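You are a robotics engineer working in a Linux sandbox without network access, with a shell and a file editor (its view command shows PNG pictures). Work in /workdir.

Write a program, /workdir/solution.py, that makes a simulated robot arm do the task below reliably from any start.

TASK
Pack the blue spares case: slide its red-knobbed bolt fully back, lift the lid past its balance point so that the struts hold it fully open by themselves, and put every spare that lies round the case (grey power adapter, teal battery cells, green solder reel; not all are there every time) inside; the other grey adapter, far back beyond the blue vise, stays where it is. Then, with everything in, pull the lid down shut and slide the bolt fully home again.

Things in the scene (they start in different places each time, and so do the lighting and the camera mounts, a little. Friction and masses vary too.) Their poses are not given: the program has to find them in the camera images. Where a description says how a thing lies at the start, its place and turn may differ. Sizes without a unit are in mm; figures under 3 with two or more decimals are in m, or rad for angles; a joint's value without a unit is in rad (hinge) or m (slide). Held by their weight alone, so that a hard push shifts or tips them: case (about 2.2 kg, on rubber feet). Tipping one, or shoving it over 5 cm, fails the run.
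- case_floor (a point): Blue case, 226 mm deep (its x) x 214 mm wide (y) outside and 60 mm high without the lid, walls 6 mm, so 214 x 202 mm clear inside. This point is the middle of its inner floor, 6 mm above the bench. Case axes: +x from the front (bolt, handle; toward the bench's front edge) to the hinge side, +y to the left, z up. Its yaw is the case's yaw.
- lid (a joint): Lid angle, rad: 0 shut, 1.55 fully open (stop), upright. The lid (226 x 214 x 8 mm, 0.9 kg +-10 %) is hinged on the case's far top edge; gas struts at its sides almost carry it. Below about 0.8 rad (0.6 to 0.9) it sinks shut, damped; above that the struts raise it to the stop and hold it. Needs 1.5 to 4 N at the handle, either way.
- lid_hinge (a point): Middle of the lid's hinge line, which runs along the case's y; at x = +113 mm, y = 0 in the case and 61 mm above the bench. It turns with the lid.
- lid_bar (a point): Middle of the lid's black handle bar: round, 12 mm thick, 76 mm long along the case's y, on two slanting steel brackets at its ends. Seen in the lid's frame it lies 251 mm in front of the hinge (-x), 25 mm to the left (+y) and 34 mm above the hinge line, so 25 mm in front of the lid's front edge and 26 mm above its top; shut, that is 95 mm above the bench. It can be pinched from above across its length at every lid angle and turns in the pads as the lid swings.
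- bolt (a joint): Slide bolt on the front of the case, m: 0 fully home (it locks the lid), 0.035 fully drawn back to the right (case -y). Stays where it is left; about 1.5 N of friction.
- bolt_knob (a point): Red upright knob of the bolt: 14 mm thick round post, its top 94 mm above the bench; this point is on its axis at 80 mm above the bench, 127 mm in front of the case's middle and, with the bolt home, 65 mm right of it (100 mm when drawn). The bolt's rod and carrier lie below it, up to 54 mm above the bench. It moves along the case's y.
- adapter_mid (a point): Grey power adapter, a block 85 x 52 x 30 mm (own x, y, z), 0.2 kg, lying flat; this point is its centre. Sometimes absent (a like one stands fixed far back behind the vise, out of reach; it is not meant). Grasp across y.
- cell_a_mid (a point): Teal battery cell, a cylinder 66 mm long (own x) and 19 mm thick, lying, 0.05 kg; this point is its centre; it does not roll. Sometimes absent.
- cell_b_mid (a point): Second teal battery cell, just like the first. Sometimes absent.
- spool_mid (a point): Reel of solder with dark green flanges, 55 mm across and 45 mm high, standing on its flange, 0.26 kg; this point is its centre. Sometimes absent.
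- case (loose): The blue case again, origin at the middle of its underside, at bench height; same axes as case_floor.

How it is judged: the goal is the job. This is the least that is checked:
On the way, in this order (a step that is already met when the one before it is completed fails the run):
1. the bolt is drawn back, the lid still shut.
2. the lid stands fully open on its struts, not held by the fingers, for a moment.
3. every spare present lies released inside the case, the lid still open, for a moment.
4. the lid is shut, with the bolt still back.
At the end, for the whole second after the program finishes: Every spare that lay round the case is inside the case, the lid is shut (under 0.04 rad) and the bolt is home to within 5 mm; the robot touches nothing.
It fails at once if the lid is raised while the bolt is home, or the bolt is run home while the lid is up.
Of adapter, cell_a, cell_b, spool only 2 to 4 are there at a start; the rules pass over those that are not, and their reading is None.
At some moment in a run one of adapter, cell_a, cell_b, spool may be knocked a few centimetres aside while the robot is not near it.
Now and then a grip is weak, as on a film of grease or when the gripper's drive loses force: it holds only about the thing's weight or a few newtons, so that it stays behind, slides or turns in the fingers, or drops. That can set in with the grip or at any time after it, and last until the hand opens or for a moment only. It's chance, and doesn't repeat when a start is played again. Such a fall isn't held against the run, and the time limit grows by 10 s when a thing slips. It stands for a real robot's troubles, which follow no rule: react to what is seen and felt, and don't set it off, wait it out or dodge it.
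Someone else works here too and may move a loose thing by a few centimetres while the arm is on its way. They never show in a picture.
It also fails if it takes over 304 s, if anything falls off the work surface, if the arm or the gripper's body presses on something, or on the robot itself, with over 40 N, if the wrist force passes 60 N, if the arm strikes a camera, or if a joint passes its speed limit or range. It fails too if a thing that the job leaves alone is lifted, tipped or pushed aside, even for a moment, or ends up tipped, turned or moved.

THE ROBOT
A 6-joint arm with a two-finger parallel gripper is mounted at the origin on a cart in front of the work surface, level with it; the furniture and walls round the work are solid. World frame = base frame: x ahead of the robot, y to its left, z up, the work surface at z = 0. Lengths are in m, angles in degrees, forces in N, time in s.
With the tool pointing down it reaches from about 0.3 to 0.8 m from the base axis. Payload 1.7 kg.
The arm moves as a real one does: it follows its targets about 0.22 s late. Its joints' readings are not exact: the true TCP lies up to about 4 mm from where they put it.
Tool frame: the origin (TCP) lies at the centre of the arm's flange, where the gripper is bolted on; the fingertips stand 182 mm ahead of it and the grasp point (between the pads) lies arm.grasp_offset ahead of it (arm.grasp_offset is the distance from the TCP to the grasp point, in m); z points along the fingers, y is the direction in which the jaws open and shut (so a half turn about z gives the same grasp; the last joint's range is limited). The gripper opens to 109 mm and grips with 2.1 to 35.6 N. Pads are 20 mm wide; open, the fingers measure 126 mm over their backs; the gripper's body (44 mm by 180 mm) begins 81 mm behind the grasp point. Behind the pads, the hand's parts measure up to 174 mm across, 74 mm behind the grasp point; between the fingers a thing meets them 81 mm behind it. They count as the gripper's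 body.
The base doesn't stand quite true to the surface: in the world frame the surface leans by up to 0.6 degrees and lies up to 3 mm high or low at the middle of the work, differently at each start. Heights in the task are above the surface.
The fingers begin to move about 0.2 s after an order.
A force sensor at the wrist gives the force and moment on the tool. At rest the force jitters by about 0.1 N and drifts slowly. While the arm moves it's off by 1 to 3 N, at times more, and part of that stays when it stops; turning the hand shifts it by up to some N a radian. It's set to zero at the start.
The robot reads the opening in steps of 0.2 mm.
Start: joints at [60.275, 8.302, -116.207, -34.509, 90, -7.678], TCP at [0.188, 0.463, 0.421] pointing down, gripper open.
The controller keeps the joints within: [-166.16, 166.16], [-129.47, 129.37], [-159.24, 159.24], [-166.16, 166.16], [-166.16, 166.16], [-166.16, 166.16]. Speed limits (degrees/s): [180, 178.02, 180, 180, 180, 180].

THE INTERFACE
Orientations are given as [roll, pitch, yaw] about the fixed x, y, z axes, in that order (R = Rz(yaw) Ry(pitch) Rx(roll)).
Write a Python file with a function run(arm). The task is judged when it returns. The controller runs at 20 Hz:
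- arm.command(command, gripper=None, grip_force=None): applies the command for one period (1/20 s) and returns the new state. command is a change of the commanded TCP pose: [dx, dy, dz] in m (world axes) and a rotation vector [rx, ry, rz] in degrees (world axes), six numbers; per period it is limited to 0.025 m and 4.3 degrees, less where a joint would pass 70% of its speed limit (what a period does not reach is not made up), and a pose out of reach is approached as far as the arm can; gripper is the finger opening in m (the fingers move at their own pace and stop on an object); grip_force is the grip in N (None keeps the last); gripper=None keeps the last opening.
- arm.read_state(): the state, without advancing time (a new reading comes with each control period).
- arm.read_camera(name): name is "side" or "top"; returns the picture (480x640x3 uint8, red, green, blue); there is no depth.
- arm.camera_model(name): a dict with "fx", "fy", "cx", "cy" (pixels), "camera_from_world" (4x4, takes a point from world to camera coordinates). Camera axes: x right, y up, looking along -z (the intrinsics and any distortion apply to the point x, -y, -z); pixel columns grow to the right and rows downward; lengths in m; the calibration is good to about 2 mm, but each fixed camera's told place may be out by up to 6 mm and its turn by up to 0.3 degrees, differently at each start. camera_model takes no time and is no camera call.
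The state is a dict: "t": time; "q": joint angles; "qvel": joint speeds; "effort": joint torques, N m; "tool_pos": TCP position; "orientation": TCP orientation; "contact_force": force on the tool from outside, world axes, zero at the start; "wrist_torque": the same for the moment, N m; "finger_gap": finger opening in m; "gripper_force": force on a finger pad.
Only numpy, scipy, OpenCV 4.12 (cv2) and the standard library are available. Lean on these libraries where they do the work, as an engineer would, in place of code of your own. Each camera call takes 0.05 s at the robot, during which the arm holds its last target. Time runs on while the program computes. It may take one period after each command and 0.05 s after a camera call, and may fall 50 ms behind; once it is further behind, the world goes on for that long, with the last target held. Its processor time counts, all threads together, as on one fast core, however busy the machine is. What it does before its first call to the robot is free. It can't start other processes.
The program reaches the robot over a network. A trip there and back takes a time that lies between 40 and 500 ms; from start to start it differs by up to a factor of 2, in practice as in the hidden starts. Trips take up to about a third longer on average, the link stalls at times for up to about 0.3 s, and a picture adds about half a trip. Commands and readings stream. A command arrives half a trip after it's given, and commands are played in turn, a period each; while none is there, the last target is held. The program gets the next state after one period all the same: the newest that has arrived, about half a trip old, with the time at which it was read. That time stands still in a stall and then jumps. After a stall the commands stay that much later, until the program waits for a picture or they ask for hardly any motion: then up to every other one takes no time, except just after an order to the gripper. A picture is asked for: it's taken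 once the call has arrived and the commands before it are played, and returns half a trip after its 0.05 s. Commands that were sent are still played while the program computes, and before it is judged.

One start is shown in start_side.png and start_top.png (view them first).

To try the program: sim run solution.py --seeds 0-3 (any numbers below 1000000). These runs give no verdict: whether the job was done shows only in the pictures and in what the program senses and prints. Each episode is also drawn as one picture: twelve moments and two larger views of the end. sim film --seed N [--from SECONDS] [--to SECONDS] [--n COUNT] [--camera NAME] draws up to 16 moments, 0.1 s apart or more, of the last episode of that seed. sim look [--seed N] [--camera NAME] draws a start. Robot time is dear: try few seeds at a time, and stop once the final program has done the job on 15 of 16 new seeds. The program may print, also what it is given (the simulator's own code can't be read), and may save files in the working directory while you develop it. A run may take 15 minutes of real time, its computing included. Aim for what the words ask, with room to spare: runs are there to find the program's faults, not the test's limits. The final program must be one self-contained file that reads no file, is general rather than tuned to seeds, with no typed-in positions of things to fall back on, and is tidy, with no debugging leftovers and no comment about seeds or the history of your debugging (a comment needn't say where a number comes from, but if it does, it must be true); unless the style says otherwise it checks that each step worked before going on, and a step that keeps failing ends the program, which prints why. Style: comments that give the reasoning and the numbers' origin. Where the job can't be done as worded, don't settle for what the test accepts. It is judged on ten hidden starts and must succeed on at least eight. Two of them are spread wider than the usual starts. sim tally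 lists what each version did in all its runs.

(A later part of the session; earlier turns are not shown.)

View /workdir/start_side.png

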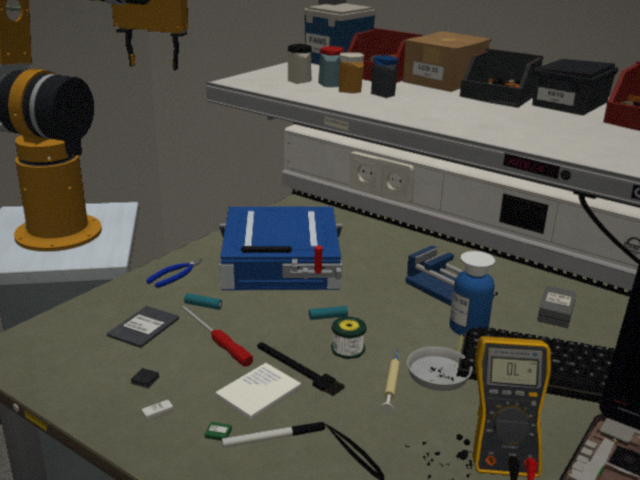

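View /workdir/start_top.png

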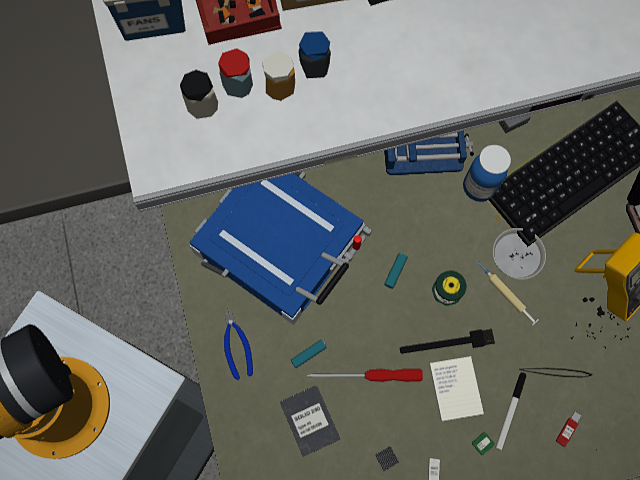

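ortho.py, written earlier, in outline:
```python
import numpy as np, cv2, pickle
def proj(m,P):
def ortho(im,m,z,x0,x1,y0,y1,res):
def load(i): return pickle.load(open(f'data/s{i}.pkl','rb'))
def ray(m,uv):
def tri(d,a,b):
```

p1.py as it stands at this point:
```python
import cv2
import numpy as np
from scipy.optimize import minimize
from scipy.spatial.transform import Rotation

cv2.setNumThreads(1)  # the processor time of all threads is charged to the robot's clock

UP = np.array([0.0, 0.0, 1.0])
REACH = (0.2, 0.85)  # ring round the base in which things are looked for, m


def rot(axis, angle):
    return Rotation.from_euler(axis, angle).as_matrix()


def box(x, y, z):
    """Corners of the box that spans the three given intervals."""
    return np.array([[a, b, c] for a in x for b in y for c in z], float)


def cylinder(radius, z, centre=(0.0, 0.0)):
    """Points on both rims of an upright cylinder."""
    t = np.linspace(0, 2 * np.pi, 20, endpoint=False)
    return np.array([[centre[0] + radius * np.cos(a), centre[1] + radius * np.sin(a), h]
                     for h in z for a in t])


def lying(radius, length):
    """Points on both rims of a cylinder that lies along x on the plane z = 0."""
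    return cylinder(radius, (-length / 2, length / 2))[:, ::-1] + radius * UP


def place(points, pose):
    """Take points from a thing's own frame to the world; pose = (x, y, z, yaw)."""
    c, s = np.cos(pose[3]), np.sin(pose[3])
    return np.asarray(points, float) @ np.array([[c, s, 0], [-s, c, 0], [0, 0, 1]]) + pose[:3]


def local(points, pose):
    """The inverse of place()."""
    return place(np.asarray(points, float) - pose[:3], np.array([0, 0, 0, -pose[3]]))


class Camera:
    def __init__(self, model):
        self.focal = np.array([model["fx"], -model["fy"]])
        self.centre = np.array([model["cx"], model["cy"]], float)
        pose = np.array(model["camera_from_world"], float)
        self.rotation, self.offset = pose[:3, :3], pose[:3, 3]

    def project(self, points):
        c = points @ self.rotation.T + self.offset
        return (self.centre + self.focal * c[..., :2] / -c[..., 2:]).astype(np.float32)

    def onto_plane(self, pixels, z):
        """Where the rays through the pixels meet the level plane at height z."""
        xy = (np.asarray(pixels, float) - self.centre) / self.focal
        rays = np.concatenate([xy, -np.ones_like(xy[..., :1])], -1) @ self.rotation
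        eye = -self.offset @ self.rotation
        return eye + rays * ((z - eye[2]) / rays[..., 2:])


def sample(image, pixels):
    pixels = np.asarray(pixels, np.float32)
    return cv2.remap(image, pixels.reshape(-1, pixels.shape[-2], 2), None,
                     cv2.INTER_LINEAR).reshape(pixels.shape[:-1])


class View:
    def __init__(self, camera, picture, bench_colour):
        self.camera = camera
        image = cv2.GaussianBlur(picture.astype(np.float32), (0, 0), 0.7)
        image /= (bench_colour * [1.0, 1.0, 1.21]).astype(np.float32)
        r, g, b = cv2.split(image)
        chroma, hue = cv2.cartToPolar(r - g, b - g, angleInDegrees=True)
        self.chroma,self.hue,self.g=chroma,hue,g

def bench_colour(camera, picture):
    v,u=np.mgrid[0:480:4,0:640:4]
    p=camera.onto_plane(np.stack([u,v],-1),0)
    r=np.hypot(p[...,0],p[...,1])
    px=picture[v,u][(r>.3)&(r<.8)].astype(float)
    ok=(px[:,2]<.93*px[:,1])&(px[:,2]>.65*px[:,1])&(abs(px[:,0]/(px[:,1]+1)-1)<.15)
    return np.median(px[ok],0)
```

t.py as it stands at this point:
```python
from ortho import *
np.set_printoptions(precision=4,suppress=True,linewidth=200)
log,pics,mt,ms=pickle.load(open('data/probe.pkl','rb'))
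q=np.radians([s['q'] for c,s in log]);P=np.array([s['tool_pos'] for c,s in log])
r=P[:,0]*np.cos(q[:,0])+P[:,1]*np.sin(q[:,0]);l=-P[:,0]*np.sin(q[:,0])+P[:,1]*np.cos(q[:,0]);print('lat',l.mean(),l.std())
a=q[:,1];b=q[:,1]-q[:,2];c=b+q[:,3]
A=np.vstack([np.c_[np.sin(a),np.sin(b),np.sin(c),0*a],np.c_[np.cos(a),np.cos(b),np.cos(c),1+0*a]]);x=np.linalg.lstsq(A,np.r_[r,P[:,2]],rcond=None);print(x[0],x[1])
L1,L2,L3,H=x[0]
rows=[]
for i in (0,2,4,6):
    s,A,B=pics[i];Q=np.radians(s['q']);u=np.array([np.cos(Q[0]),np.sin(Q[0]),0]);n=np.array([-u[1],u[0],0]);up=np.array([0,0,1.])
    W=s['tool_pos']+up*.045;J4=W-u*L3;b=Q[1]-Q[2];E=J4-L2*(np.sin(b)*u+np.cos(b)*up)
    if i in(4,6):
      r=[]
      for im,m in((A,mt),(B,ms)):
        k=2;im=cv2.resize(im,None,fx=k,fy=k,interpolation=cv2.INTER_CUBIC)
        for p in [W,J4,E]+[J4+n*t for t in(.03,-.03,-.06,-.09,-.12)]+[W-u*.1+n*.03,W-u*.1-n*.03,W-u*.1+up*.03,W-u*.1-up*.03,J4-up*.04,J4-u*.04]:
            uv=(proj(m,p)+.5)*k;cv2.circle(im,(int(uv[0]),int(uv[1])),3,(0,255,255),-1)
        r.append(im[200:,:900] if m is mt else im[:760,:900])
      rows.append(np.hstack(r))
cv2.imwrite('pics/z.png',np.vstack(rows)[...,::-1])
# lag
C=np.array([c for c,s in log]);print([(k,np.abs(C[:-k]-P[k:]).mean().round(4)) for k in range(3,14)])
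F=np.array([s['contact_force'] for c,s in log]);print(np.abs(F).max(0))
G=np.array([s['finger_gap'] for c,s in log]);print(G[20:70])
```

```bash
cd /workdir; cat > p1.py <<'E'
from dataclasses import dataclass

import cv2
import numpy as np
from scipy.optimize import minimize
from scipy.spatial.transform import Rotation

cv2.setNumThreads(1)  # the processor time of all threads is charged to the robot's clock

UP = np.array([0.0, 0.0, 1.0])
REACH = 0.85  # the arm reaches about 0.8 m; this leaves out the adapter behind the vise


class Failure(Exception):
    """A step that cannot be completed; the message says why."""


# ---------------------------------------------------------------------------- geometry

def box(x, y, z):
    """Corners of the box that spans the three given intervals."""
    return np.array([[a, b, c] for a in x for b in y for c in z], float)


def block(length, width, height):
    """Corners of a box that stands centred on the plane z = 0."""
    return box((-length / 2, length / 2), (-width / 2, width / 2), (0, height))


def upright(radius, z):
    """Points on the rims, at the heights z, of an upright cylinder."""
    turns = np.linspace(0, 2 * np.pi, 20, endpoint=False)
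    return np.array([[radius * np.cos(a), radius * np.sin(a), h] for h in z for a in turns])


def lying(radius, length):
    """Points on the rims of a cylinder that lies along x on the plane z = 0."""
    return upright(radius, (-length / 2, length / 2))[:, ::-1] + radius * UP


def to_world(points, pose):
    """Take points from a thing's own frame to the world; pose = (x, y, z, yaw)."""
    c, s = np.cos(pose[3]), np.sin(pose[3])
    return np.asarray(points, float) @ np.array([[c, s, 0], [-s, c, 0], [0, 0, 1]]) + pose[:3]


def to_local(points, pose):
    """The inverse of to_world()."""
    return to_world(np.asarray(points, float) - pose[:3], np.array([0, 0, 0, -pose[3]]))


CASE_HALF = np.array([0.113, 0.107])
INNER_HALF = CASE_HALF - 0.006
FLOOR, RIM, LID_TOP = 0.006, 0.060, 0.069
HINGE = np.array([0.113, 0.0, 0.061])
LID_OPEN = 1.55
BOLT_TRAVEL = 0.035
KNOB = upright(0.007, (0.054, 0.094))


def knob_point(bolt):
    return np.array([-0.127, -0.065 - bolt, 0.0])


def on_lid(points, angle):
    return HINGE + Rotation.from_euler("y", angle).apply(points)


def bar_point(angle):
    return on_lid([-0.251, 0.025, 0.034], angle)


@dataclass(eq=False)
class Shape:
    kind: str
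    points: np.ndarray
    round: bool = False

    @property
    def size(self):
        return np.ptp(self.points, axis=0)


CELL = Shape("cell", lying(0.0095, 0.066))
ADAPTER = Shape("adapter", block(0.085, 0.052, 0.030))
SPOOL = Shape("spool", upright(0.0275, (0, 0.045)), round=True)


# -------------------------------------------------------------------------- perception

class Camera:
    def __init__(self, model):
        self.focal = np.array([model["fx"], -model["fy"]])
        self.centre = np.array([model["cx"], model["cy"]], float)
        pose = np.array(model["camera_from_world"], float)
        self.rotation, self.offset = pose[:3, :3], pose[:3, 3]
        self.eye = -self.offset @ self.rotation

    def project(self, points):
        c = points @ self.rotation.T + self.offset
        return (self.centre + self.focal * c[..., :2] / -c[..., 2:]).astype(np.float32)

    def onto_plane(self, pixels, z):
        """Where the rays through the pixels meet the level plane at height z."""
        xy = (np.asarray(pixels, float) - self.centre) / self.focal
        rays = np.concatenate([xy, -np.ones_like(xy[..., :1])], -1) @ self.rotation
        return self.eye + rays * ((z - self.eye[2]) / rays[..., 2:])


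def sample(image, pixels):
    """Interpolate an image at a rows x columns x 2 array of pixel positions."""
    return cv2.remap(image, np.ascontiguousarray(pixels, np.float32), None, cv2.INTER_LINEAR)


def blur(image, sigma):
    return cv2.GaussianBlur(image.astype(np.float32), (0, 0), sigma)


def disc(radius):
    return cv2.getStructuringElement(cv2.MORPH_ELLIPSE, (2 * radius + 1, 2 * radius + 1))


def hull_mask(pixels, size):
    mask = np.zeros(size, np.uint8)
    hull = cv2.convexHull(np.asarray(pixels, np.float32))
    cv2.fillConvexPoly(mask, np.round(hull * 16).astype(np.int32), 1, shift=4)
    return mask


class View:
    def __init__(self, camera, picture):
        self.camera = camera
        image = blur(picture, 0.7)
        small = image[2::4, 2::4]
        rows, columns = np.mgrid[2:480:4, 2:640:4]
        ground = camera.onto_plane(np.stack([columns, rows], -1), 0.0)
        radius = np.hypot(ground[..., 0], ground[..., 1])
        ratio = small / (small[..., 1:2] + 1)
        olive = (abs(ratio[..., 0] - 1) < 0.15) & (abs(ratio[..., 2] - 0.79) < 0.14)
        colour = np.median(small[olive & (radius > 0.3) & (radius < 0.8)], axis=0)
        relative = small / colour
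        weight = ((np.ptp(relative, axis=2) < 0.07) & (abs(relative[..., 1] - 1) < 0.25))
        nearby = (blur(small * weight[..., None], 8) + 0.01 * colour) / (blur(weight, 8)[..., None] + 0.01)
        relative = image / cv2.resize(nearby.astype(np.float32), (640, 480))
        r, g, b = cv2.split(relative)
        b = b / 1.21
        self.bench = (np.hypot(r - g, b - g + 0.174) < 0.075) & (abs(g - 1) < 0.15)
        self.bench = cv2.morphologyEx(self.bench.astype(np.uint8), cv2.MORPH_OPEN, disc(1)) > 0
        chroma, hue = cv2.cartToPolar(r - g, b - g, angleInDegrees=True)

        def tinted(low, high, least):
            return ((hue - low) % 360 < high - low) & (chroma > least)

        self.blue = tinted(95, 145, 0.10) & (chroma > 0.2 * g)
        self.teal = tinted(152, 188, 0.15)
        self.green = tinted(188, 235, 0.08) & (g < 0.85)
        self.red = tinted(-20, 25, 0.25)
        self.yellow = tinted(265, 325, 0.45)
        self.grey = ~self.bench & (chroma < 0.06 + 0.12 * g) & (g > 0.25)
        self.warmth, self.brightness = r - b, g
        count, labels, stats, _ = cv2.connectedComponentsWithStats(self.bench.astype(np.uint8))
        largest = labels == 1 + np.argmax(stats[1:, cv2.CC_STAT_AREA])
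        self.over_bench = hull_mask(cv2.findNonZero(largest.astype(np.uint8)), g.shape) > 0
        self.cache = {}

    def evidence(self, kind):
        """+1 where a pixel speaks for the kind of thing, -1 against it, 0 if it might hide it."""
        if kind not in self.cache:
            ground = self.bench | self.blue
            pro, con = {"case": (self.blue, self.bench),
                        "lid": (self.blue, ~self.blue),
                        "knob": (self.red, ~self.red),
                        "cell": (self.teal, ground),
                        "spool": (self.green | self.yellow, ground),
                        "adapter": (self.grey & self.over_bench, ground)}[kind]
            self.cache[kind] = blur(pro.astype(np.float32) - (con & ~pro), 0.8)
        return self.cache[kind]


def edge_score(evidence, pixels, depth):
    """How much higher the evidence is just inside a convex outline than just outside it."""
    corners = cv2.convexHull(pixels)[:, 0]
    sides = np.roll(corners, -1, axis=0) - corners
    lengths = np.hypot(sides[:, 0], sides[:, 1]) + 1e-6
    ends = np.cumsum(lengths)
    along = (np.arange(160) + 0.5) * ends[-1] / 160
    side = np.searchsorted(ends, along)
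    tangent = sides[side] / lengths[side, None]
    points = corners[side] + tangent * (along - ends[side] + lengths[side])[:, None]
    inward = tangent[:, ::-1] * [-1, 1]
    steps = depth * np.array([0.5, 1.0, -0.5, -1.0])
    values = sample(evidence, points + steps[:, None, None] * inward)
    return float(values[:2].mean() - values[2:].mean()) / 2


def maximise(score, start, steps):
    """Local search from start, with first steps of the given size; a zero step fixes a value."""
    start, steps = np.array(start, float), np.diag(steps)[np.array(steps) != 0]
    n = len(steps)
    best = minimize(lambda u: -score(start + u @ steps), np.zeros(n), method="Nelder-Mead",
                    options={"initial_simplex": np.vstack([np.zeros(n), np.eye(n)]),
                             "xatol": 0.03, "fatol": 1e-3, "maxfev": 80 * n})
    return start + best.x @ steps, -best.fun


def outline_score(views, kind, points, depth=2.0):
    return np.mean([edge_score(v.evidence(kind), v.camera.project(points), depth) for v in views])


def agreement(view, kind, points):
    """Mean evidence inside a thing's outline, and against it in a band round the outline."""
    pixels = view.camera.project(points)
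    corner = np.floor(pixels.min(axis=0)) - 6
    width, height = (np.ceil(pixels.max(axis=0)) + 6 - corner).astype(int)
    window = sample(view.evidence(kind), np.dstack(np.meshgrid(range(width), range(height))) + corner)
    mask = hull_mask(pixels - corner, (height, width))
    inside = window[cv2.erode(mask, disc(1)) > 0]
    band = window[cv2.dilate(mask, disc(4)) > cv2.dilate(mask, disc(1))]
    return np.clip(inside, 0, 1).mean(), np.clip(-inside, 0, 1).mean(), np.clip(band, 0, 1).mean(), np.clip(-band, 0, 1).mean()


def candidates(views, shape, centre, half_width, count):
    """The likeliest poses of a shape that rests at the height of centre, by template matching."""
    cell = 0.004
    ticks = np.arange(-half_width, half_width, cell)
    level = centre[2] + shape.points[:, 2].mean()
    x, y = np.meshgrid(centre[0] + ticks, centre[1] + ticks)
    grid = np.dstack([x, y, np.full_like(x, level)])
    yaws = [0.0] if shape.round else np.radians(np.arange(0, 180, 15))
    scores = np.zeros((len(yaws),) + x.shape, np.float32)
    for view in views:
        flat = sample(view.evidence(shape.kind), view.camera.project(grid))
        for score, yaw in zip(scores, yaws):
            pixels = view.camera.project(to_world(shape.points, np.r_[centre, yaw]))
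            outline = (view.camera.onto_plane(pixels, level) - centre)[:, :2] / cell
            half = int(abs(outline).max()) + 4
            inside = hull_mask(outline + half, (2 * half + 1, 2 * half + 1))
            band = cv2.dilate(inside, disc(2)) - inside
            score += cv2.filter2D(flat, -1, inside / inside.sum() - band / band.sum())
    best = np.where(np.hypot(x, y) < REACH, scores.max(axis=0), -9)
    found = []
    for _ in range(count):
        i = np.unravel_index(best.argmax(), best.shape)
        if best[i] < 0.8:
            break
        found.append(np.array([x[i], y[i], centre[2], yaws[scores[:, i[0], i[1]].argmax()]]))
        best[np.hypot(x - x[i], y - y[i]) < 0.5 * shape.size.max()] = -9
    return found


def refine(views, shape, pose, free_height=True):
    """Fit a shape's outline in both views; a weak pull on the height covers a missing view."""
    def score(p, depth):
        return (outline_score(views, shape.kind, to_world(shape.points, p), depth)
                - 0.02 * ((p[2] - pose[2]) / 0.004) ** 2)
    turn = 0.0 if shape.round else 0.1
    rough, _ = maximise(lambda p: score(p, 4.0), pose, [0.004, 0.004, 0.0, turn])
    return maximise(lambda p: score(p, 2.0), rough, [0.002, 0.002, 0.002 * free_height, turn / 3])


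def find_case(views, bolt, height):
    body = block(*2 * CASE_HALF, height)

    def score(pose, depth):
        return outline_score(views, "case", to_world(body, pose), depth)

    def round_knob(knob, yaw):
        return np.r_[knob[:3] - to_world(knob_point(bolt), np.array([0, 0, 0, yaw])), yaw]

    top = views[0]
    _, _, stats, centres = cv2.connectedComponentsWithStats(top.red.astype(np.uint8))
    knobs = [top.camera.onto_plane(c, 0.08) * [1, 1, 0]
             for c, area in zip(centres, stats[:, cv2.CC_STAT_AREA]) if 20 < area < 300]
    poses = [round_knob(k, yaw) for k in knobs for yaw in np.radians(np.arange(0, 360, 3))]
    pose = max(poses, key=lambda p: score(p, 10.0))
    pose, _ = maximise(lambda p: score(p, 6.0), pose, [0.005, 0.005, 0.005, 0.03])
    return maximise(lambda p: score(p, 2.0), pose, [0.002, 0.002, 0.002, 0.01])
E
cat > t.py <<'E'
from ortho import load
from p1 import *
import time
np.set_printoptions(precision=4,suppress=True,linewidth=200)
def draw(im,cam,pts,col,k=2):
    h=cv2.convexHull((cam.project(pts)+.5)*k-.5);cv2.polylines(im,[np.round(h*16).astype(np.int32)],True,col,1,cv2.LINE_AA,4)
rows=[]
for i in range(12):
    d=load(i);t=time.process_time()
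    cams=[Camera(d[c+'_m']) for c in('top','side')]
    V=[View(cam,d[c][0]) for cam,c in zip(cams,('top','side'))];t1=time.process_time()
    case,s=find_case(V,0,LID_TOP);t2=time.process_time()
    print(i,case[:3],np.degrees(case[3]).round(1),round(s,2))
    ims=[cv2.resize(d[c][0],None,fx=2,fy=2,interpolation=cv2.INTER_CUBIC) for c in('top','side')]
    for im,cam in zip(ims,cams): draw(im,cam,to_world(block(.226,.214,.069),case),(255,255,0));draw(im,cam,to_world(KNOB+knob_point(0),case),(0,255,0))
    for sh in(CELL,ADAPTER,SPOOL):
        for p in candidates(V,sh,to_world([-.15,0,0],case),.4,5):
            q,s=refine(V,sh,p);print('   ',sh.kind,q,to_local(q[:3],case)[:2].round(3),round(s,2),np.round([agreement(v,sh.kind,to_world(sh.points,q)) for v in V],2).ravel())
            for im,cam in zip(ims,cams): draw(im,cam,to_world(sh.points,q),(255,0,255))
    print('   t',t1-t,t2-t1,time.process_time()-t2)
    rows.append(np.hstack([ims[0][260:860,280:1080],ims[1][340:940,260:1060]]))
cv2.imwrite('pics/z.png',np.vstack([rows[i] for i in(8,10,11)])[...,::-1])
E
python3 t.py
```

View /workdir/pics/z.png

```text
0 [ 0.4453 -0.1452  0.0034] 82.4 0.35
    cell [ 0.5003 -0.4187  0.003   0.3812] [-0.264 -0.091] 0.7 [0.89 0.   0.   0.99 0.82 0.07 0.   0.93]
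    cell [ 0.6056 -0.2301 -0.0024  2.0501] [-0.063 -0.17 ] 0.59 [0.91 0.   0.   0.99 0.75 0.13 0.05 0.85]
    cell [ 0.3435 -0.4889  0.0035  2.0526] [-0.354  0.056] 0.23 [0.   0.01 0.   0.78 0.   0.05 0.   0.63]
    cell [ 0.3269 -0.4591  0.0026  2.1121] [-0.327  0.076] 0.24 [0.   0.02 0.   0.79 0.   0.02 0.   0.64]
    cell [ 0.5002 -0.4187  0.003   0.3816] [-0.264 -0.091] 0.7 [0.9  0.   0.   0.99 0.82 0.07 0.   0.92]
    adapter [ 0.1895 -0.409   0.0006  2.5048] [-0.295  0.219] 0.28 [0.8  0.15 0.22 0.75 0.7  0.25 0.18 0.78]
    adapter [ 0.3674 -0.5915  0.0002  0.6784] [-0.453  0.018] 0.45 [0.98 0.   0.46 0.52 0.96 0.02 0.15 0.71]
    adapter [ 0.6354 -0.568   0.0028  0.8009] [-0.394 -0.244] 0.23 [0.92 0.03 0.34 0.46 0.85 0.09 0.25 0.51]
    adapter [ 0.2044 -0.3618  0.0042  2.5105] [-0.247  0.21 ] 0.23 [0.8  0.17 0.22 0.75 0.44 0.51 0.21 0.76]
    adapter [ 0.3822 -0.5587 -0.0008  2.246 ] [-0.418  0.008] 0.24 [0.82 0.15 0.22 0.67 0.63 0.2  0.37 0.35]
    spool [ 0.4481 -0.332   0.0019  0.    ] [-0.185 -0.027] 0.56 [0.84 0.   0.   0.98 0.38 0.1  0.01 0.8 ]
    spool [ 0.4542 -0.2577  0.0011  0.    ] [-0.11  -0.024] 0.19 [0.   0.46 0.   0.8  0.34 0.13 0.   0.62]
    spool [ 0.1892 -0.4112  0.002   0.    ] [-0.298  0.219] 0.12 [0.   0.03 0.   0.43 0.   0.17 0.   0.72]
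    spool [ 0.4545 -0.2574  0.0008  0.    ] [-0.11  -0.024] 0.19 [0.   0.46 0.   0.81 0.34 0.13 0.   0.61]
   t 0.11600695399999994 0.07072805000000004 0.447335971
1 [ 0.4939 -0.172  -0.008 ] 86.1 0.33
    cell [ 0.52   -0.4416 -0.0114  0.4892] [-0.267 -0.044] 0.67 [0.9  0.   0.   0.99 0.8  0.07 0.03 0.88]
    cell [ 0.52   -0.4416 -0.0113  0.4912] [-0.267 -0.044] 0.67 [0.9  0.   0.   0.99 0.8  0.07 0.03 0.88]
    cell [ 0.3406 -0.4826 -0.0063  2.1163] [-0.32   0.132] 0.21 [0.   0.02 0.   0.77 0.   0.06 0.   0.58]
    cell [ 0.3225 -0.4523 -0.005   2.0906] [-0.291  0.152] 0.19 [0.   0.02 0.   0.79 0.   0.13 0.   0.63]
    cell [ 0.4553 -0.5645 -0.008   2.1308] [-0.394  0.012] 0.2 [0.   0.09 0.   0.7  0.   0.09 0.   0.65]
    adapter [ 0.1939 -0.39   -0.0129  0.9383] [-0.238  0.284] 0.39 [0.98 0.   0.47 0.52 0.83 0.09 0.06 0.9 ]
    adapter [ 0.3701 -0.5804 -0.012   0.6777] [-0.416  0.096] 0.39 [0.99 0.   0.61 0.33 0.98 0.   0.11 0.79]
    adapter [ 0.6405 -0.5641 -0.0091  1.7874] [-0.381 -0.173] 0.27 [0.96 0.01 0.31 0.54 0.87 0.08 0.26 0.63]
    adapter [ 0.4806 -0.3366 -0.0094  1.4313] [-0.165  0.002] 0.26 [0.1  0.24 0.09 0.73 0.45 0.08 0.04 0.88]
    adapter [ 0.3729 -0.5715 -0.0044  2.261 ] [-0.407  0.093] 0.21 [0.83 0.13 0.45 0.53 0.77 0.14 0.28 0.61]
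    spool [ 0.4736 -0.3511 -0.0086  0.    ] [-0.18   0.008] 0.51 [0.83 0.   0.   0.99 0.37 0.13 0.05 0.8 ]
    spool [ 0.4736 -0.351  -0.0086  0.    ] [-0.18   0.008] 0.51 [0.83 0.   0.   0.99 0.37 0.13 0.05 0.8 ]
    spool [ 0.1851 -0.4037 -0.0082  0.    ] [-0.252  0.292] 0.11 [0.   0.02 0.   0.42 0.   0.21 0.   0.69]
   t 0.09424571199999998 0.08552972100000011 0.4077515530000002
2 [ 0.4374 -0.1431  0.0051] 83.6 0.43
    cell [ 0.5767 -0.3954  0.0058  1.0048] [-0.235 -0.167] 0.72 [0.84 0.01 0.   0.97 0.84 0.02 0.   0.96]
    cell [ 0.5136 -0.3099  0.004   0.0752] [-0.157 -0.094] 0.71 [0.86 0.01 0.   0.99 0.88 0.02 0.   0.81]
    cell [ 0.3449 -0.4878  0.0043  2.0861] [-0.353  0.053] 0.25 [0.   0.01 0.   0.81 0.   0.02 0.   0.67]
    cell [ 0.3285 -0.4588  0.0036  2.0996] [-0.326  0.073] 0.24 [0.   0.01 0.   0.8  0.   0.02 0.   0.69]
    cell [ 0.5767 -0.3955  0.0058  1.0046] [-0.235 -0.167] 0.72 [0.84 0.01 0.   0.97 0.84 0.02 0.   0.96]
    adapter [ 0.3743 -0.3706  0.0025  0.5288] [-0.233  0.037] 0.77 [0.97 0.   0.   0.98 0.95 0.   0.   0.99]
    adapter [ 0.1905 -0.4084  0.001   2.5112] [-0.291  0.216] 0.27 [0.79 0.16 0.22 0.76 0.69 0.26 0.18 0.79]
    adapter [ 0.3697 -0.59   -0.0005  0.6819] [-0.452  0.017] 0.48 [0.98 0.   0.47 0.52 0.97 0.01 0.1  0.82]
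    adapter [ 0.6294 -0.5648  0.0064  1.0462] [-0.398 -0.238] 0.22 [0.91 0.06 0.29 0.57 0.81 0.15 0.26 0.66]
    adapter [ 0.2056 -0.362   0.0032  2.5112] [-0.244  0.206] 0.24 [0.8  0.16 0.22 0.76 0.45 0.5  0.2  0.75]
    spool [ 0.2868 -0.3127  0.0031  0.    ] [-0.185  0.131] 0.65 [0.89 0.   0.   0.98 0.43 0.04 0.   0.81]
    spool [ 0.3596 -0.3794  0.0033  0.    ] [-0.244  0.051] 0.16 [0.   0.02 0.   0.63 0.   0.16 0.   0.62]
    spool [ 0.2869 -0.3127  0.0031  0.    ] [-0.185  0.131] 0.65 [0.89 0.   0.   0.98 0.43 0.04 0.   0.81]
    spool [ 0.3962 -0.3582  0.0045  0.    ] [-0.218  0.017] 0.14 [0.   0.15 0.   0.71 0.   0.28 0.   0.69]
   t 0.0823958720000002 0.0814500309999997 0.39626312200000013
3 [ 0.4461 -0.1409 -0.0058] 91.1 0.44
    cell [ 0.5363 -0.3111 -0.0049  0.086 ] [-0.172 -0.087] 0.78 [0.89 0.   0.   0.99 0.89 0.   0.   0.98]
    cell [ 0.3424 -0.4941 -0.0046  2.1171] [-0.351  0.11 ] 0.24 [0.   0.01 0.   0.81 0.   0.03 0.   0.64]
    cell [ 0.3261 -0.4661 -0.0043  2.0714] [-0.323  0.126] 0.23 [0.   0.   0.   0.78 0.   0.04 0.   0.67]
    cell [ 0.5687 -0.581  -0.0051  1.2221] [-0.442 -0.114] 0.28 [0.   0.16 0.   0.88 0.   0.13 0.   0.9 ]
    cell [ 0.4642 -0.5726 -0.0073  2.3384] [-0.432 -0.01 ] 0.2 [0.   0.07 0.   0.69 0.   0.09 0.   0.73]
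    adapter [ 0.4246 -0.381  -0.0057  2.1074] [-0.24   0.026] 0.79 [0.97 0.   0.   0.99 0.94 0.01 0.   0.99]
    adapter [ 0.3676 -0.5959 -0.0065  0.6778] [-0.453  0.087] 0.5 [0.99 0.   0.47 0.51 0.96 0.01 0.1  0.82]
    adapter [ 0.1981 -0.4017 -0.0077  0.9394] [-0.256  0.253] 0.35 [0.97 0.   0.47 0.5  0.8  0.14 0.06 0.89]
    adapter [ 0.6413 -0.5763 -0.0084  1.9872] [-0.439 -0.187] 0.28 [0.96 0.01 0.34 0.53 0.85 0.09 0.19 0.65]
    adapter [ 0.4246 -0.3811 -0.0057  2.1081] [-0.24   0.026] 0.79 [0.97 0.   0.   0.99 0.94 0.01 0.   0.99]
    spool [ 0.4312 -0.3959 -0.0058  0.    ] [-0.255  0.02 ] 0.14 [0.   0.04 0.   0.62 0.   0.1  0.   0.63]
    spool [ 0.4108 -0.3653 -0.0029  0.    ] [-0.224  0.039] 0.13 [0.   0.06 0.   0.66 0.   0.26 0.   0.68]
   t 0.08279762499999999 0.06267466999999982 0.38000599599999996
4 [ 0.4949 -0.1314 -0.0009] 87.6 0.41
    cell [ 0.3236 -0.2713 -0.001   0.265 ] [-0.147  0.165] 0.72 [0.89 0.   0.   0.99 0.78 0.01 0.   0.98]
    cell [ 0.5433 -0.3426 -0.0001  2.3581] [-0.209 -0.057] 0.66 [0.89 0.   0.   0.99 0.77 0.02 0.   0.77]
    cell [ 0.3387 -0.486  -0.0012  2.1002] [-0.361  0.141] 0.24 [0.   0.01 0.   0.8  0.   0.02 0.   0.63]
    cell [ 0.3219 -0.457  -0.0003  2.0694] [-0.333  0.159] 0.24 [0.   0.01 0.   0.78 0.   0.04 0.   0.67]
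    cell [ 0.5662 -0.5742 -0.0056  1.2184] [-0.439 -0.09 ] 0.24 [0.   0.17 0.   0.84 0.   0.09 0.   0.89]
    adapter [ 0.4527 -0.3525 -0.0024  1.9511] [-0.223  0.033] 0.75 [0.97 0.   0.   0.98 0.94 0.01 0.01 0.92]
    adapter [ 0.1832 -0.4048 -0.0008  2.5125] [-0.286  0.3  ] 0.3 [0.79 0.17 0.22 0.73 0.7  0.25 0.18 0.8 ]
    adapter [ 0.3627 -0.5875 -0.004   0.668 ] [-0.461  0.113] 0.45 [0.98 0.   0.47 0.51 0.93 0.04 0.09 0.83]
    adapter [ 0.6362 -0.5679 -0.0021  1.8392] [-0.43  -0.159] 0.28 [0.96 0.01 0.33 0.54 0.89 0.08 0.32 0.62]
    adapter [ 0.5285 -0.4316 -0.001   1.3153] [-0.299 -0.046] 0.24 [0.05 0.42 0.   0.94 0.45 0.05 0.01 0.78]
    spool [ 0.5207 -0.4462 -0.0023  0.    ] [-0.314 -0.039] 0.54 [0.8  0.   0.   0.99 0.39 0.07 0.04 0.77]
    spool [ 0.5319 -0.415   0.0001  0.    ] [-0.282 -0.049] 0.15 [0.27 0.66 0.23 0.7  0.43 0.06 0.01 0.65]
    spool [ 0.4564 -0.3714 -0.0009  0.    ] [-0.241  0.029] 0.15 [0.   0.06 0.   0.69 0.   0.08 0.   0.61]
    spool [ 0.4422 -0.337  -0.0004  0.    ] [-0.208  0.044] 0.15 [0.   0.04 0.   0.66 0.   0.2  0.   0.67]
    spool [ 0.5207 -0.4463 -0.0023  0.    ] [-0.314 -0.039] 0.54 [0.81 0.   0.   0.99 0.4  0.07 0.04 0.77]
   t 0.09880029800000001 0.06960284399999983 0.5191056110000005
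5 [ 0.4904 -0.1363  0.0052] 85.7 0.41
    cell [ 0.5993 -0.3016  0.0044  0.8229] [-0.157 -0.121] 0.72 [0.83 0.   0.   0.99 0.77 0.01 0.   0.97]
    cell [ 0.3209 -0.335   0.0042  1.3618] [-0.211  0.154] 0.66 [0.81 0.01 0.   0.99 0.65 0.02 0.   0.98]
    cell [ 0.3401 -0.4897  0.0044  2.0905] [-0.364  0.123] 0.24 [0.   0.01 0.   0.82 0.   0.01 0.   0.65]
    cell [ 0.3209 -0.3352  0.0043  1.3618] [-0.211  0.154] 0.66 [0.85 0.   0.   0.98 0.65 0.02 0.   0.98]
    cell [ 0.5591 -0.5912  0.0029  1.2262] [-0.448 -0.103] 0.32 [0.   0.1  0.   0.88 0.   0.06 0.   0.88]
    adapter [ 0.5003 -0.3702  0.002   0.7555] [-0.232 -0.028] 0.81 [0.96 0.   0.   0.99 0.95 0.   0.   0.99]
    adapter [ 0.1858 -0.408   0.0113  2.5193] [-0.294  0.283] 0.23 [0.8  0.16 0.22 0.76 0.67 0.29 0.24 0.73]
    adapter [ 0.3503 -0.5997  0.0021  2.245 ] [-0.473  0.105] 0.28 [0.8  0.16 0.22 0.76 0.75 0.2  0.21 0.69]
    adapter [ 0.6223 -0.5741  0.0039  1.6067] [-0.427 -0.165] 0.25 [0.9  0.07 0.31 0.61 0.84 0.12 0.21 0.72]
    adapter [ 0.3785 -0.5587 -0.0006  2.2452] [-0.43  0.08] 0.23 [0.81 0.14 0.22 0.69 0.62 0.22 0.29 0.37]
    spool [ 0.4868 -0.3816  0.0028  0.    ] [-0.245 -0.015] 0.14 [0.   0.03 0.   0.62 0.   0.12 0.   0.64]
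    spool [ 0.5082 -0.3604  0.0055  0.    ] [-0.222 -0.035] 0.12 [0.   0.03 0.   0.62 0.   0.23 0.   0.52]
   t 0.0907270010000003 0.07165616200000002 0.5268067209999998
6 [ 0.4402 -0.141   0.0096] 88.1 0.36
    cell [ 0.5444 -0.3844  0.014   1.8516] [-0.24  -0.112] 0.57 [0.86 0.   0.   0.99 0.68 0.13 0.01 0.84]
    cell [ 0.5965 -0.2446  0.0083  1.4952] [-0.099 -0.16 ] 0.46 [0.57 0.25 0.13 0.72 0.84 0.   0.   0.98]
    cell [ 0.3419 -0.4902  0.0102  2.1246] [-0.352  0.087] 0.23 [0.   0.01 0.   0.8  0.   0.04 0.   0.61]
    cell [ 0.5446 -0.3844  0.0137  1.8544] [-0.24  -0.112] 0.57 [0.86 0.   0.   0.99 0.68 0.13 0.01 0.84]
    cell [ 0.5966 -0.2445  0.0083  1.4975] [-0.098 -0.16 ] 0.46 [0.57 0.26 0.13 0.72 0.84 0.   0.   0.98]
    adapter [ 0.4068 -0.3714  0.0102  2.6838] [-0.231  0.026] 0.64 [0.89 0.06 0.08 0.85 0.95 0.   0.   1.  ]
    adapter [ 0.196  -0.3986  0.0036  0.9434] [-0.265  0.236] 0.33 [0.98 0.   0.47 0.52 0.82 0.1  0.06 0.91]
    adapter [ 0.3669 -0.5911  0.006   0.6783] [-0.452  0.059] 0.44 [0.98 0.   0.47 0.51 0.94 0.04 0.1  0.84]
    adapter [ 0.6378 -0.5694  0.0084  1.777 ] [-0.422 -0.211] 0.27 [0.98 0.01 0.37 0.55 0.85 0.09 0.25 0.64]
    adapter [ 0.4034 -0.5608  0.0052  0.686 ] [-0.421  0.023] 0.26 [0.72 0.22 0.47 0.48 0.68 0.16 0.26 0.59]
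    spool [ 0.4247 -0.3816  0.01    0.    ] [-0.241  0.008] 0.14 [0.   0.21 0.   0.71 0.   0.18 0.   0.76]
    spool [ 0.3854 -0.3617  0.0114  0.    ] [-0.222  0.048] 0.14 [0.   0.03 0.   0.61 0.   0.26 0.   0.71]
   t 0.10901910499999978 0.10387321500000013 0.579029942
7 [ 0.4765 -0.1591  0.0051] 95.1 0.46
    cell [ 0.5238 -0.3454  0.0047  0.4162] [-0.19 -0.03] 0.73 [0.9  0.   0.   0.99 0.83 0.01 0.   0.82]
    cell [ 0.3392 -0.4893  0.0049  2.0901] [-0.317  0.166] 0.25 [0.   0.01 0.   0.81 0.   0.02 0.   0.67]
    cell [ 0.3226 -0.4604  0.0039  2.1108] [-0.286  0.18 ] 0.25 [0.   0.02 0.   0.8  0.   0.01 0.   0.67]
    cell [ 0.5583 -0.5898  0.0072  1.224 ] [-0.436 -0.043] 0.31 [0.   0.15 0.   0.89 0.   0.08 0.   0.9 ]
    cell [ 0.5239 -0.3454  0.0047  0.4197] [-0.19  -0.031] 0.73 [0.9  0.   0.   0.99 0.84 0.01 0.   0.82]
    adapter [ 0.4621 -0.4321  0.003  -0.1182] [-0.271  0.039] 0.76 [0.97 0.   0.   0.98 0.97 0.   0.01 0.89]
    adapter [ 0.1849 -0.4106  0.002   2.5163] [-0.224  0.313] 0.29 [0.79 0.16 0.22 0.76 0.69 0.26 0.18 0.8 ]
    adapter [ 0.3755 -0.5819  0.0004  0.6836] [-0.412  0.138] 0.4 [0.99 0.   0.48 0.5  0.87 0.06 0.31 0.52]
    adapter [ 0.6347 -0.5697  0.005   1.9775] [-0.423 -0.121] 0.28 [0.96 0.01 0.32 0.56 0.89 0.08 0.35 0.6 ]
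    adapter [ 0.3351 -0.3104  0.0031  1.5223] [-0.138  0.154] 0.24 [0.01 0.43 0.   0.96 0.49 0.05 0.   0.94]
    spool [ 0.3351 -0.3261  0.0034  0.    ] [-0.154  0.156] 0.7 [0.89 0.   0.   0.99 0.41 0.04 0.   0.95]
    spool [ 0.4773 -0.4341  0.0032  0.    ] [-0.274  0.024] 0.18 [0.   0.03 0.   0.67 0.02 0.09 0.01 0.59]
    spool [ 0.3351 -0.3261  0.0034  0.    ] [-0.154  0.156] 0.7 [0.89 0.   0.   0.99 0.41 0.04 0.   0.96]
    spool [ 0.445  -0.4303  0.0029  0.    ] [-0.267  0.056] 0.18 [0.   0.03 0.   0.67 0.   0.2  0.01 0.69]
   t 0.10428670399999973 0.09974396500000005 0.5175222850000001
8 [ 0.4813 -0.1026 -0.0004] 94.0 0.38
    cell [ 0.3544 -0.3615  0.0005  2.3768] [-0.249  0.145] 0.7 [0.88 0.   0.   0.99 0.7  0.01 0.   0.99]
    cell [ 0.542  -0.2588  0.0003  2.9181] [-0.16 -0.05] 0.64 [0.82 0.   0.   0.97 0.75 0.   0.   0.64]
    cell [ 0.3416 -0.4932  0.001   2.0974] [-0.38   0.167] 0.25 [0.   0.01 0.   0.82 0.   0.01 0.   0.67]
    cell [ 0.5676 -0.581  -0.001   1.2189] [-0.483 -0.053] 0.33 [0.   0.1  0.   0.87 0.   0.07 0.   0.88]
    cell [ 0.3544 -0.3616  0.0005  2.3794] [-0.249  0.145] 0.7 [0.88 0.   0.   0.99 0.7  0.01 0.   0.99]
    adapter [ 0.5687 -0.3399 -0.0014  0.2768] [-0.243 -0.071] 0.77 [0.97 0.   0.   0.99 0.96 0.   0.03 0.87]
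    adapter [ 0.1971 -0.3998 -0.      0.938 ] [-0.276  0.304] 0.39 [0.98 0.   0.47 0.51 0.82 0.12 0.07 0.9 ]
    adapter [ 0.3666 -0.5946 -0.0011  0.6718] [-0.483  0.149] 0.51 [0.98 0.   0.47 0.51 0.97 0.01 0.1  0.83]
    adapter [ 0.638  -0.5739  0.0003  1.8597] [-0.481 -0.123] 0.27 [0.96 0.01 0.32 0.54 0.88 0.08 0.33 0.62]
    adapter [ 0.4641 -0.4013  0.0003  1.3998] [-0.297  0.038] 0.26 [0.05 0.42 0.   0.97 0.51 0.09 0.   0.98]
    spool [ 0.4604 -0.4174 -0.0006  0.    ] [-0.313  0.043] 0.67 [0.81 0.   0.   0.99 0.35 0.04 0.   0.99]
    spool [ 0.5521 -0.3445 -0.001   0.    ] [-0.246 -0.054] 0.18 [0.   0.01 0.   0.64 0.01 0.04 0.01 0.52]
    spool [ 0.4604 -0.4174 -0.0007  0.    ] [-0.313  0.043] 0.67 [0.82 0.   0.   0.99 0.35 0.04 0.   1.  ]
    spool [ 0.5786 -0.337  -0.0013  0.    ] [-0.241 -0.081] 0.15 [0.   0.02 0.   0.64 0.   0.15 0.   0.48]
    spool [ 0.4603 -0.4175 -0.0006  0.    ] [-0.313  0.043] 0.67 [0.81 0.   0.   0.99 0.35 0.04 0.   1.  ]
   t 0.09080120999999952 0.06832421500000052 0.43724530499999936
9 [ 0.4843 -0.1096  0.0002] 94.0 0.31
    cell [ 0.3353 -0.2991  0.0051  0.6912] [-0.179  0.162] 0.59 [0.89 0.   0.   0.99 0.63 0.17 0.07 0.86]
    cell [ 0.4841 -0.2963  0.0085  0.9649] [-0.186  0.013] 0.49 [0.86 0.   0.   0.99 0.6  0.21 0.08 0.79]
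    cell [ 0.3292 -0.4574 -0.0023  2.109 ] [-0.336  0.179] 0.19 [0.   0.03 0.   0.78 0.   0.04 0.   0.49]
    cell [ 0.3391 -0.4749 -0.0027  2.1084] [-0.354  0.17 ] 0.19 [0.   0.01 0.   0.65 0.   0.04 0.   0.62]
    cell [ 0.1757 -0.4162  0.0006  2.5009] [-0.284  0.329] 0.15 [0.   0.01 0.   0.62 0.   0.05 0.   0.37]
    adapter [ 0.5909 -0.3678  0.0042  0.7225] [-0.265 -0.088] 0.53 [0.96 0.   0.   0.99 0.81 0.13 0.22 0.71]
    adapter [ 0.1917 -0.4075 -0.0029  2.5127] [-0.277  0.313] 0.26 [0.79 0.16 0.22 0.76 0.69 0.26 0.21 0.75]
    adapter [ 0.3581 -0.5997 -0.0033  2.2582] [-0.48  0.16] 0.25 [0.81 0.15 0.22 0.76 0.73 0.23 0.25 0.66]
    adapter [ 0.6355 -0.5583 -0.0011  0.6178] [-0.458 -0.119] 0.22 [0.87 0.08 0.26 0.5  0.86 0.1  0.36 0.55]
    adapter [ 0.3848 -0.556   0.0048  2.2469] [-0.438  0.131] 0.31 [0.81 0.15 0.22 0.68 0.66 0.2  0.28 0.57]
    spool [ 0.4213 -0.3751 -0.0005  0.    ] [-0.26   0.081] 0.48 [0.85 0.   0.   0.99 0.3  0.18 0.11 0.62]
    spool [ 0.5785 -0.3788 -0.0011  0.    ] [-0.275 -0.075] 0.15 [0.   0.04 0.   0.61 0.   0.08 0.   0.64]
    spool [ 0.6002 -0.3581  0.0008  0.    ] [-0.256 -0.098] 0.14 [0.   0.03 0.   0.6  0.   0.27 0.   0.69]
    spool [ 0.4213 -0.3751 -0.0005  0.    ] [-0.261  0.081] 0.48 [0.85 0.   0.   0.99 0.3  0.18 0.11 0.62]
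    spool [ 0.1912 -0.4093 -0.002   0.    ] [-0.278  0.313] 0.12 [0.   0.02 0.   0.43 0.   0.16 0.   0.73]
   t 0.09292196700000055 0.07246079199999933 0.5312220520000004
10 [ 0.4957 -0.1332  0.0086] 84.5 0.37
    cell [ 0.3399 -0.4869  0.0089  2.078 ] [-0.367  0.121] 0.26 [0.   0.01 0.   0.8  0.   0.01 0.   0.73]
    cell [ 0.3235 -0.4576  0.0086  2.0779] [-0.339  0.14 ] 0.25 [0.   0.01 0.   0.79 0.   0.01 0.   0.71]
    cell [ 0.5589 -0.5879  0.008   1.2224] [-0.447 -0.106] 0.29 [0.   0.14 0.   0.89 0.   0.11 0.   0.89]
    cell [ 0.4554 -0.5685  0.0083  2.2164] [-0.437 -0.001] 0.17 [0.   0.11 0.   0.71 0.   0.14 0.   0.69]
    cell [ 0.5482 -0.6178  0.0069  1.2179] [-0.477 -0.098] 0.23 [0.   0.37 0.   0.92 0.   0.16 0.   0.91]
    adapter [ 0.5581 -0.3285  0.0069  2.406 ] [-0.188 -0.081] 0.76 [0.95 0.   0.   1.   0.94 0.   0.08 0.88]
    adapter [ 0.1858 -0.3958  0.0087  2.8452] [-0.291  0.283] 0.2 [0.83 0.12 0.36 0.6  0.72 0.23 0.13 0.8 ]
    adapter [ 0.365  -0.5877  0.0052  0.6721] [-0.465  0.087] 0.5 [0.98 0.   0.46 0.52 0.96 0.01 0.09 0.86]
    adapter [ 0.6339 -0.5676  0.0078  1.8375] [-0.419 -0.179] 0.27 [0.96 0.01 0.31 0.57 0.87 0.09 0.33 0.6 ]
    adapter [ 0.4533 -0.3714  0.0072  1.399 ] [-0.241  0.019] 0.31 [0.06 0.43 0.   0.97 0.66 0.06 0.   0.98]
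    spool [ 0.45   -0.3878  0.008   0.    ] [-0.258  0.021] 0.67 [0.82 0.   0.   0.99 0.35 0.03 0.   1.  ]
    spool [ 0.5674 -0.3404  0.0076  0.    ] [-0.199 -0.091] 0.14 [0.   0.05 0.   0.64 0.   0.11 0.   0.56]
    spool [ 0.4548 -0.3547  0.0106  0.    ] [-0.224  0.02 ] 0.12 [0.25 0.68 0.22 0.71 0.35 0.26 0.   0.72]
    spool [ 0.45   -0.3878  0.0079  0.    ] [-0.258  0.021] 0.67 [0.82 0.   0.   0.99 0.35 0.03 0.   1.  ]
   t 0.09461509900000031 0.09098743399999965 0.5965710730000007
11 [ 0.4559 -0.1163  0.0014] 85.4 0.31
    cell [ 0.3216 -0.3345  0.0058  2.42  ] [-0.228  0.116] 0.63 [0.9  0.   0.   0.98 0.76 0.12 0.02 0.87]
    cell [ 0.5386 -0.3768  0.0037  1.3237] [-0.253 -0.103] 0.42 [0.43 0.41 0.29 0.65 0.86 0.   0.   0.99]
    cell [ 0.3215 -0.3345  0.0058  2.4212] [-0.228  0.116] 0.63 [0.89 0.   0.   0.99 0.77 0.12 0.02 0.86]
    cell [ 0.5386 -0.3768  0.0037  1.3228] [-0.253 -0.103] 0.42 [0.44 0.41 0.29 0.65 0.87 0.   0.   0.99]
    cell [ 0.4545 -0.5679 -0.0004  2.2899] [-0.45  -0.035] 0.18 [0.   0.09 0.   0.7  0.   0.11 0.   0.66]
    adapter [ 0.447  -0.327  -0.0017  0.8249] [-0.211 -0.008] 0.57 [0.97 0.   0.   0.99 0.85 0.1  0.14 0.76]
    adapter [ 0.3645 -0.5981  0.0045  0.6832] [-0.488  0.052] 0.33 [0.79 0.17 0.44 0.54 0.95 0.03 0.1  0.85]
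    adapter [ 0.1886 -0.3973  0.004   0.9436] [-0.302  0.244] 0.29 [0.99 0.   0.47 0.51 0.71 0.23 0.24 0.7 ]
    adapter [ 0.6294 -0.5697  0.0028  1.8899] [-0.438 -0.209] 0.27 [0.96 0.01 0.31 0.57 0.83 0.13 0.23 0.67]
    adapter [ 0.6244 -0.2133  0.0022  1.3152] [-0.083 -0.176] 0.31 [0.09 0.12 0.01 0.47 0.58 0.04 0.   0.99]
    spool [ 0.612  -0.2316  0.0023  0.    ] [-0.102 -0.165] 0.45 [0.75 0.   0.   0.77 0.32 0.17 0.05 0.81]
    spool [ 0.6119 -0.2317  0.0023  0.    ] [-0.102 -0.165] 0.45 [0.75 0.   0.   0.77 0.32 0.17 0.05 0.8 ]
    spool [ 0.4348 -0.3371  0.0028  0.    ] [-0.222  0.003] 0.16 [0.   0.02 0.   0.56 0.   0.18 0.   0.69]
    spool [ 0.0446 -0.0285  0.0015  0.    ] [0.054 0.417] 0.09 [0.57 0.   0.35 0.   0.98 0.   0.64 0.  ]
    spool [ 0.4543 -0.3175 -0.0004  0.    ] [-0.201 -0.015] 0.11 [0.   0.03 0.   0.6  0.   0.13 0.   0.51]
   t 0.10060801700000077 0.12712899599999972 0.6447013879999997
```

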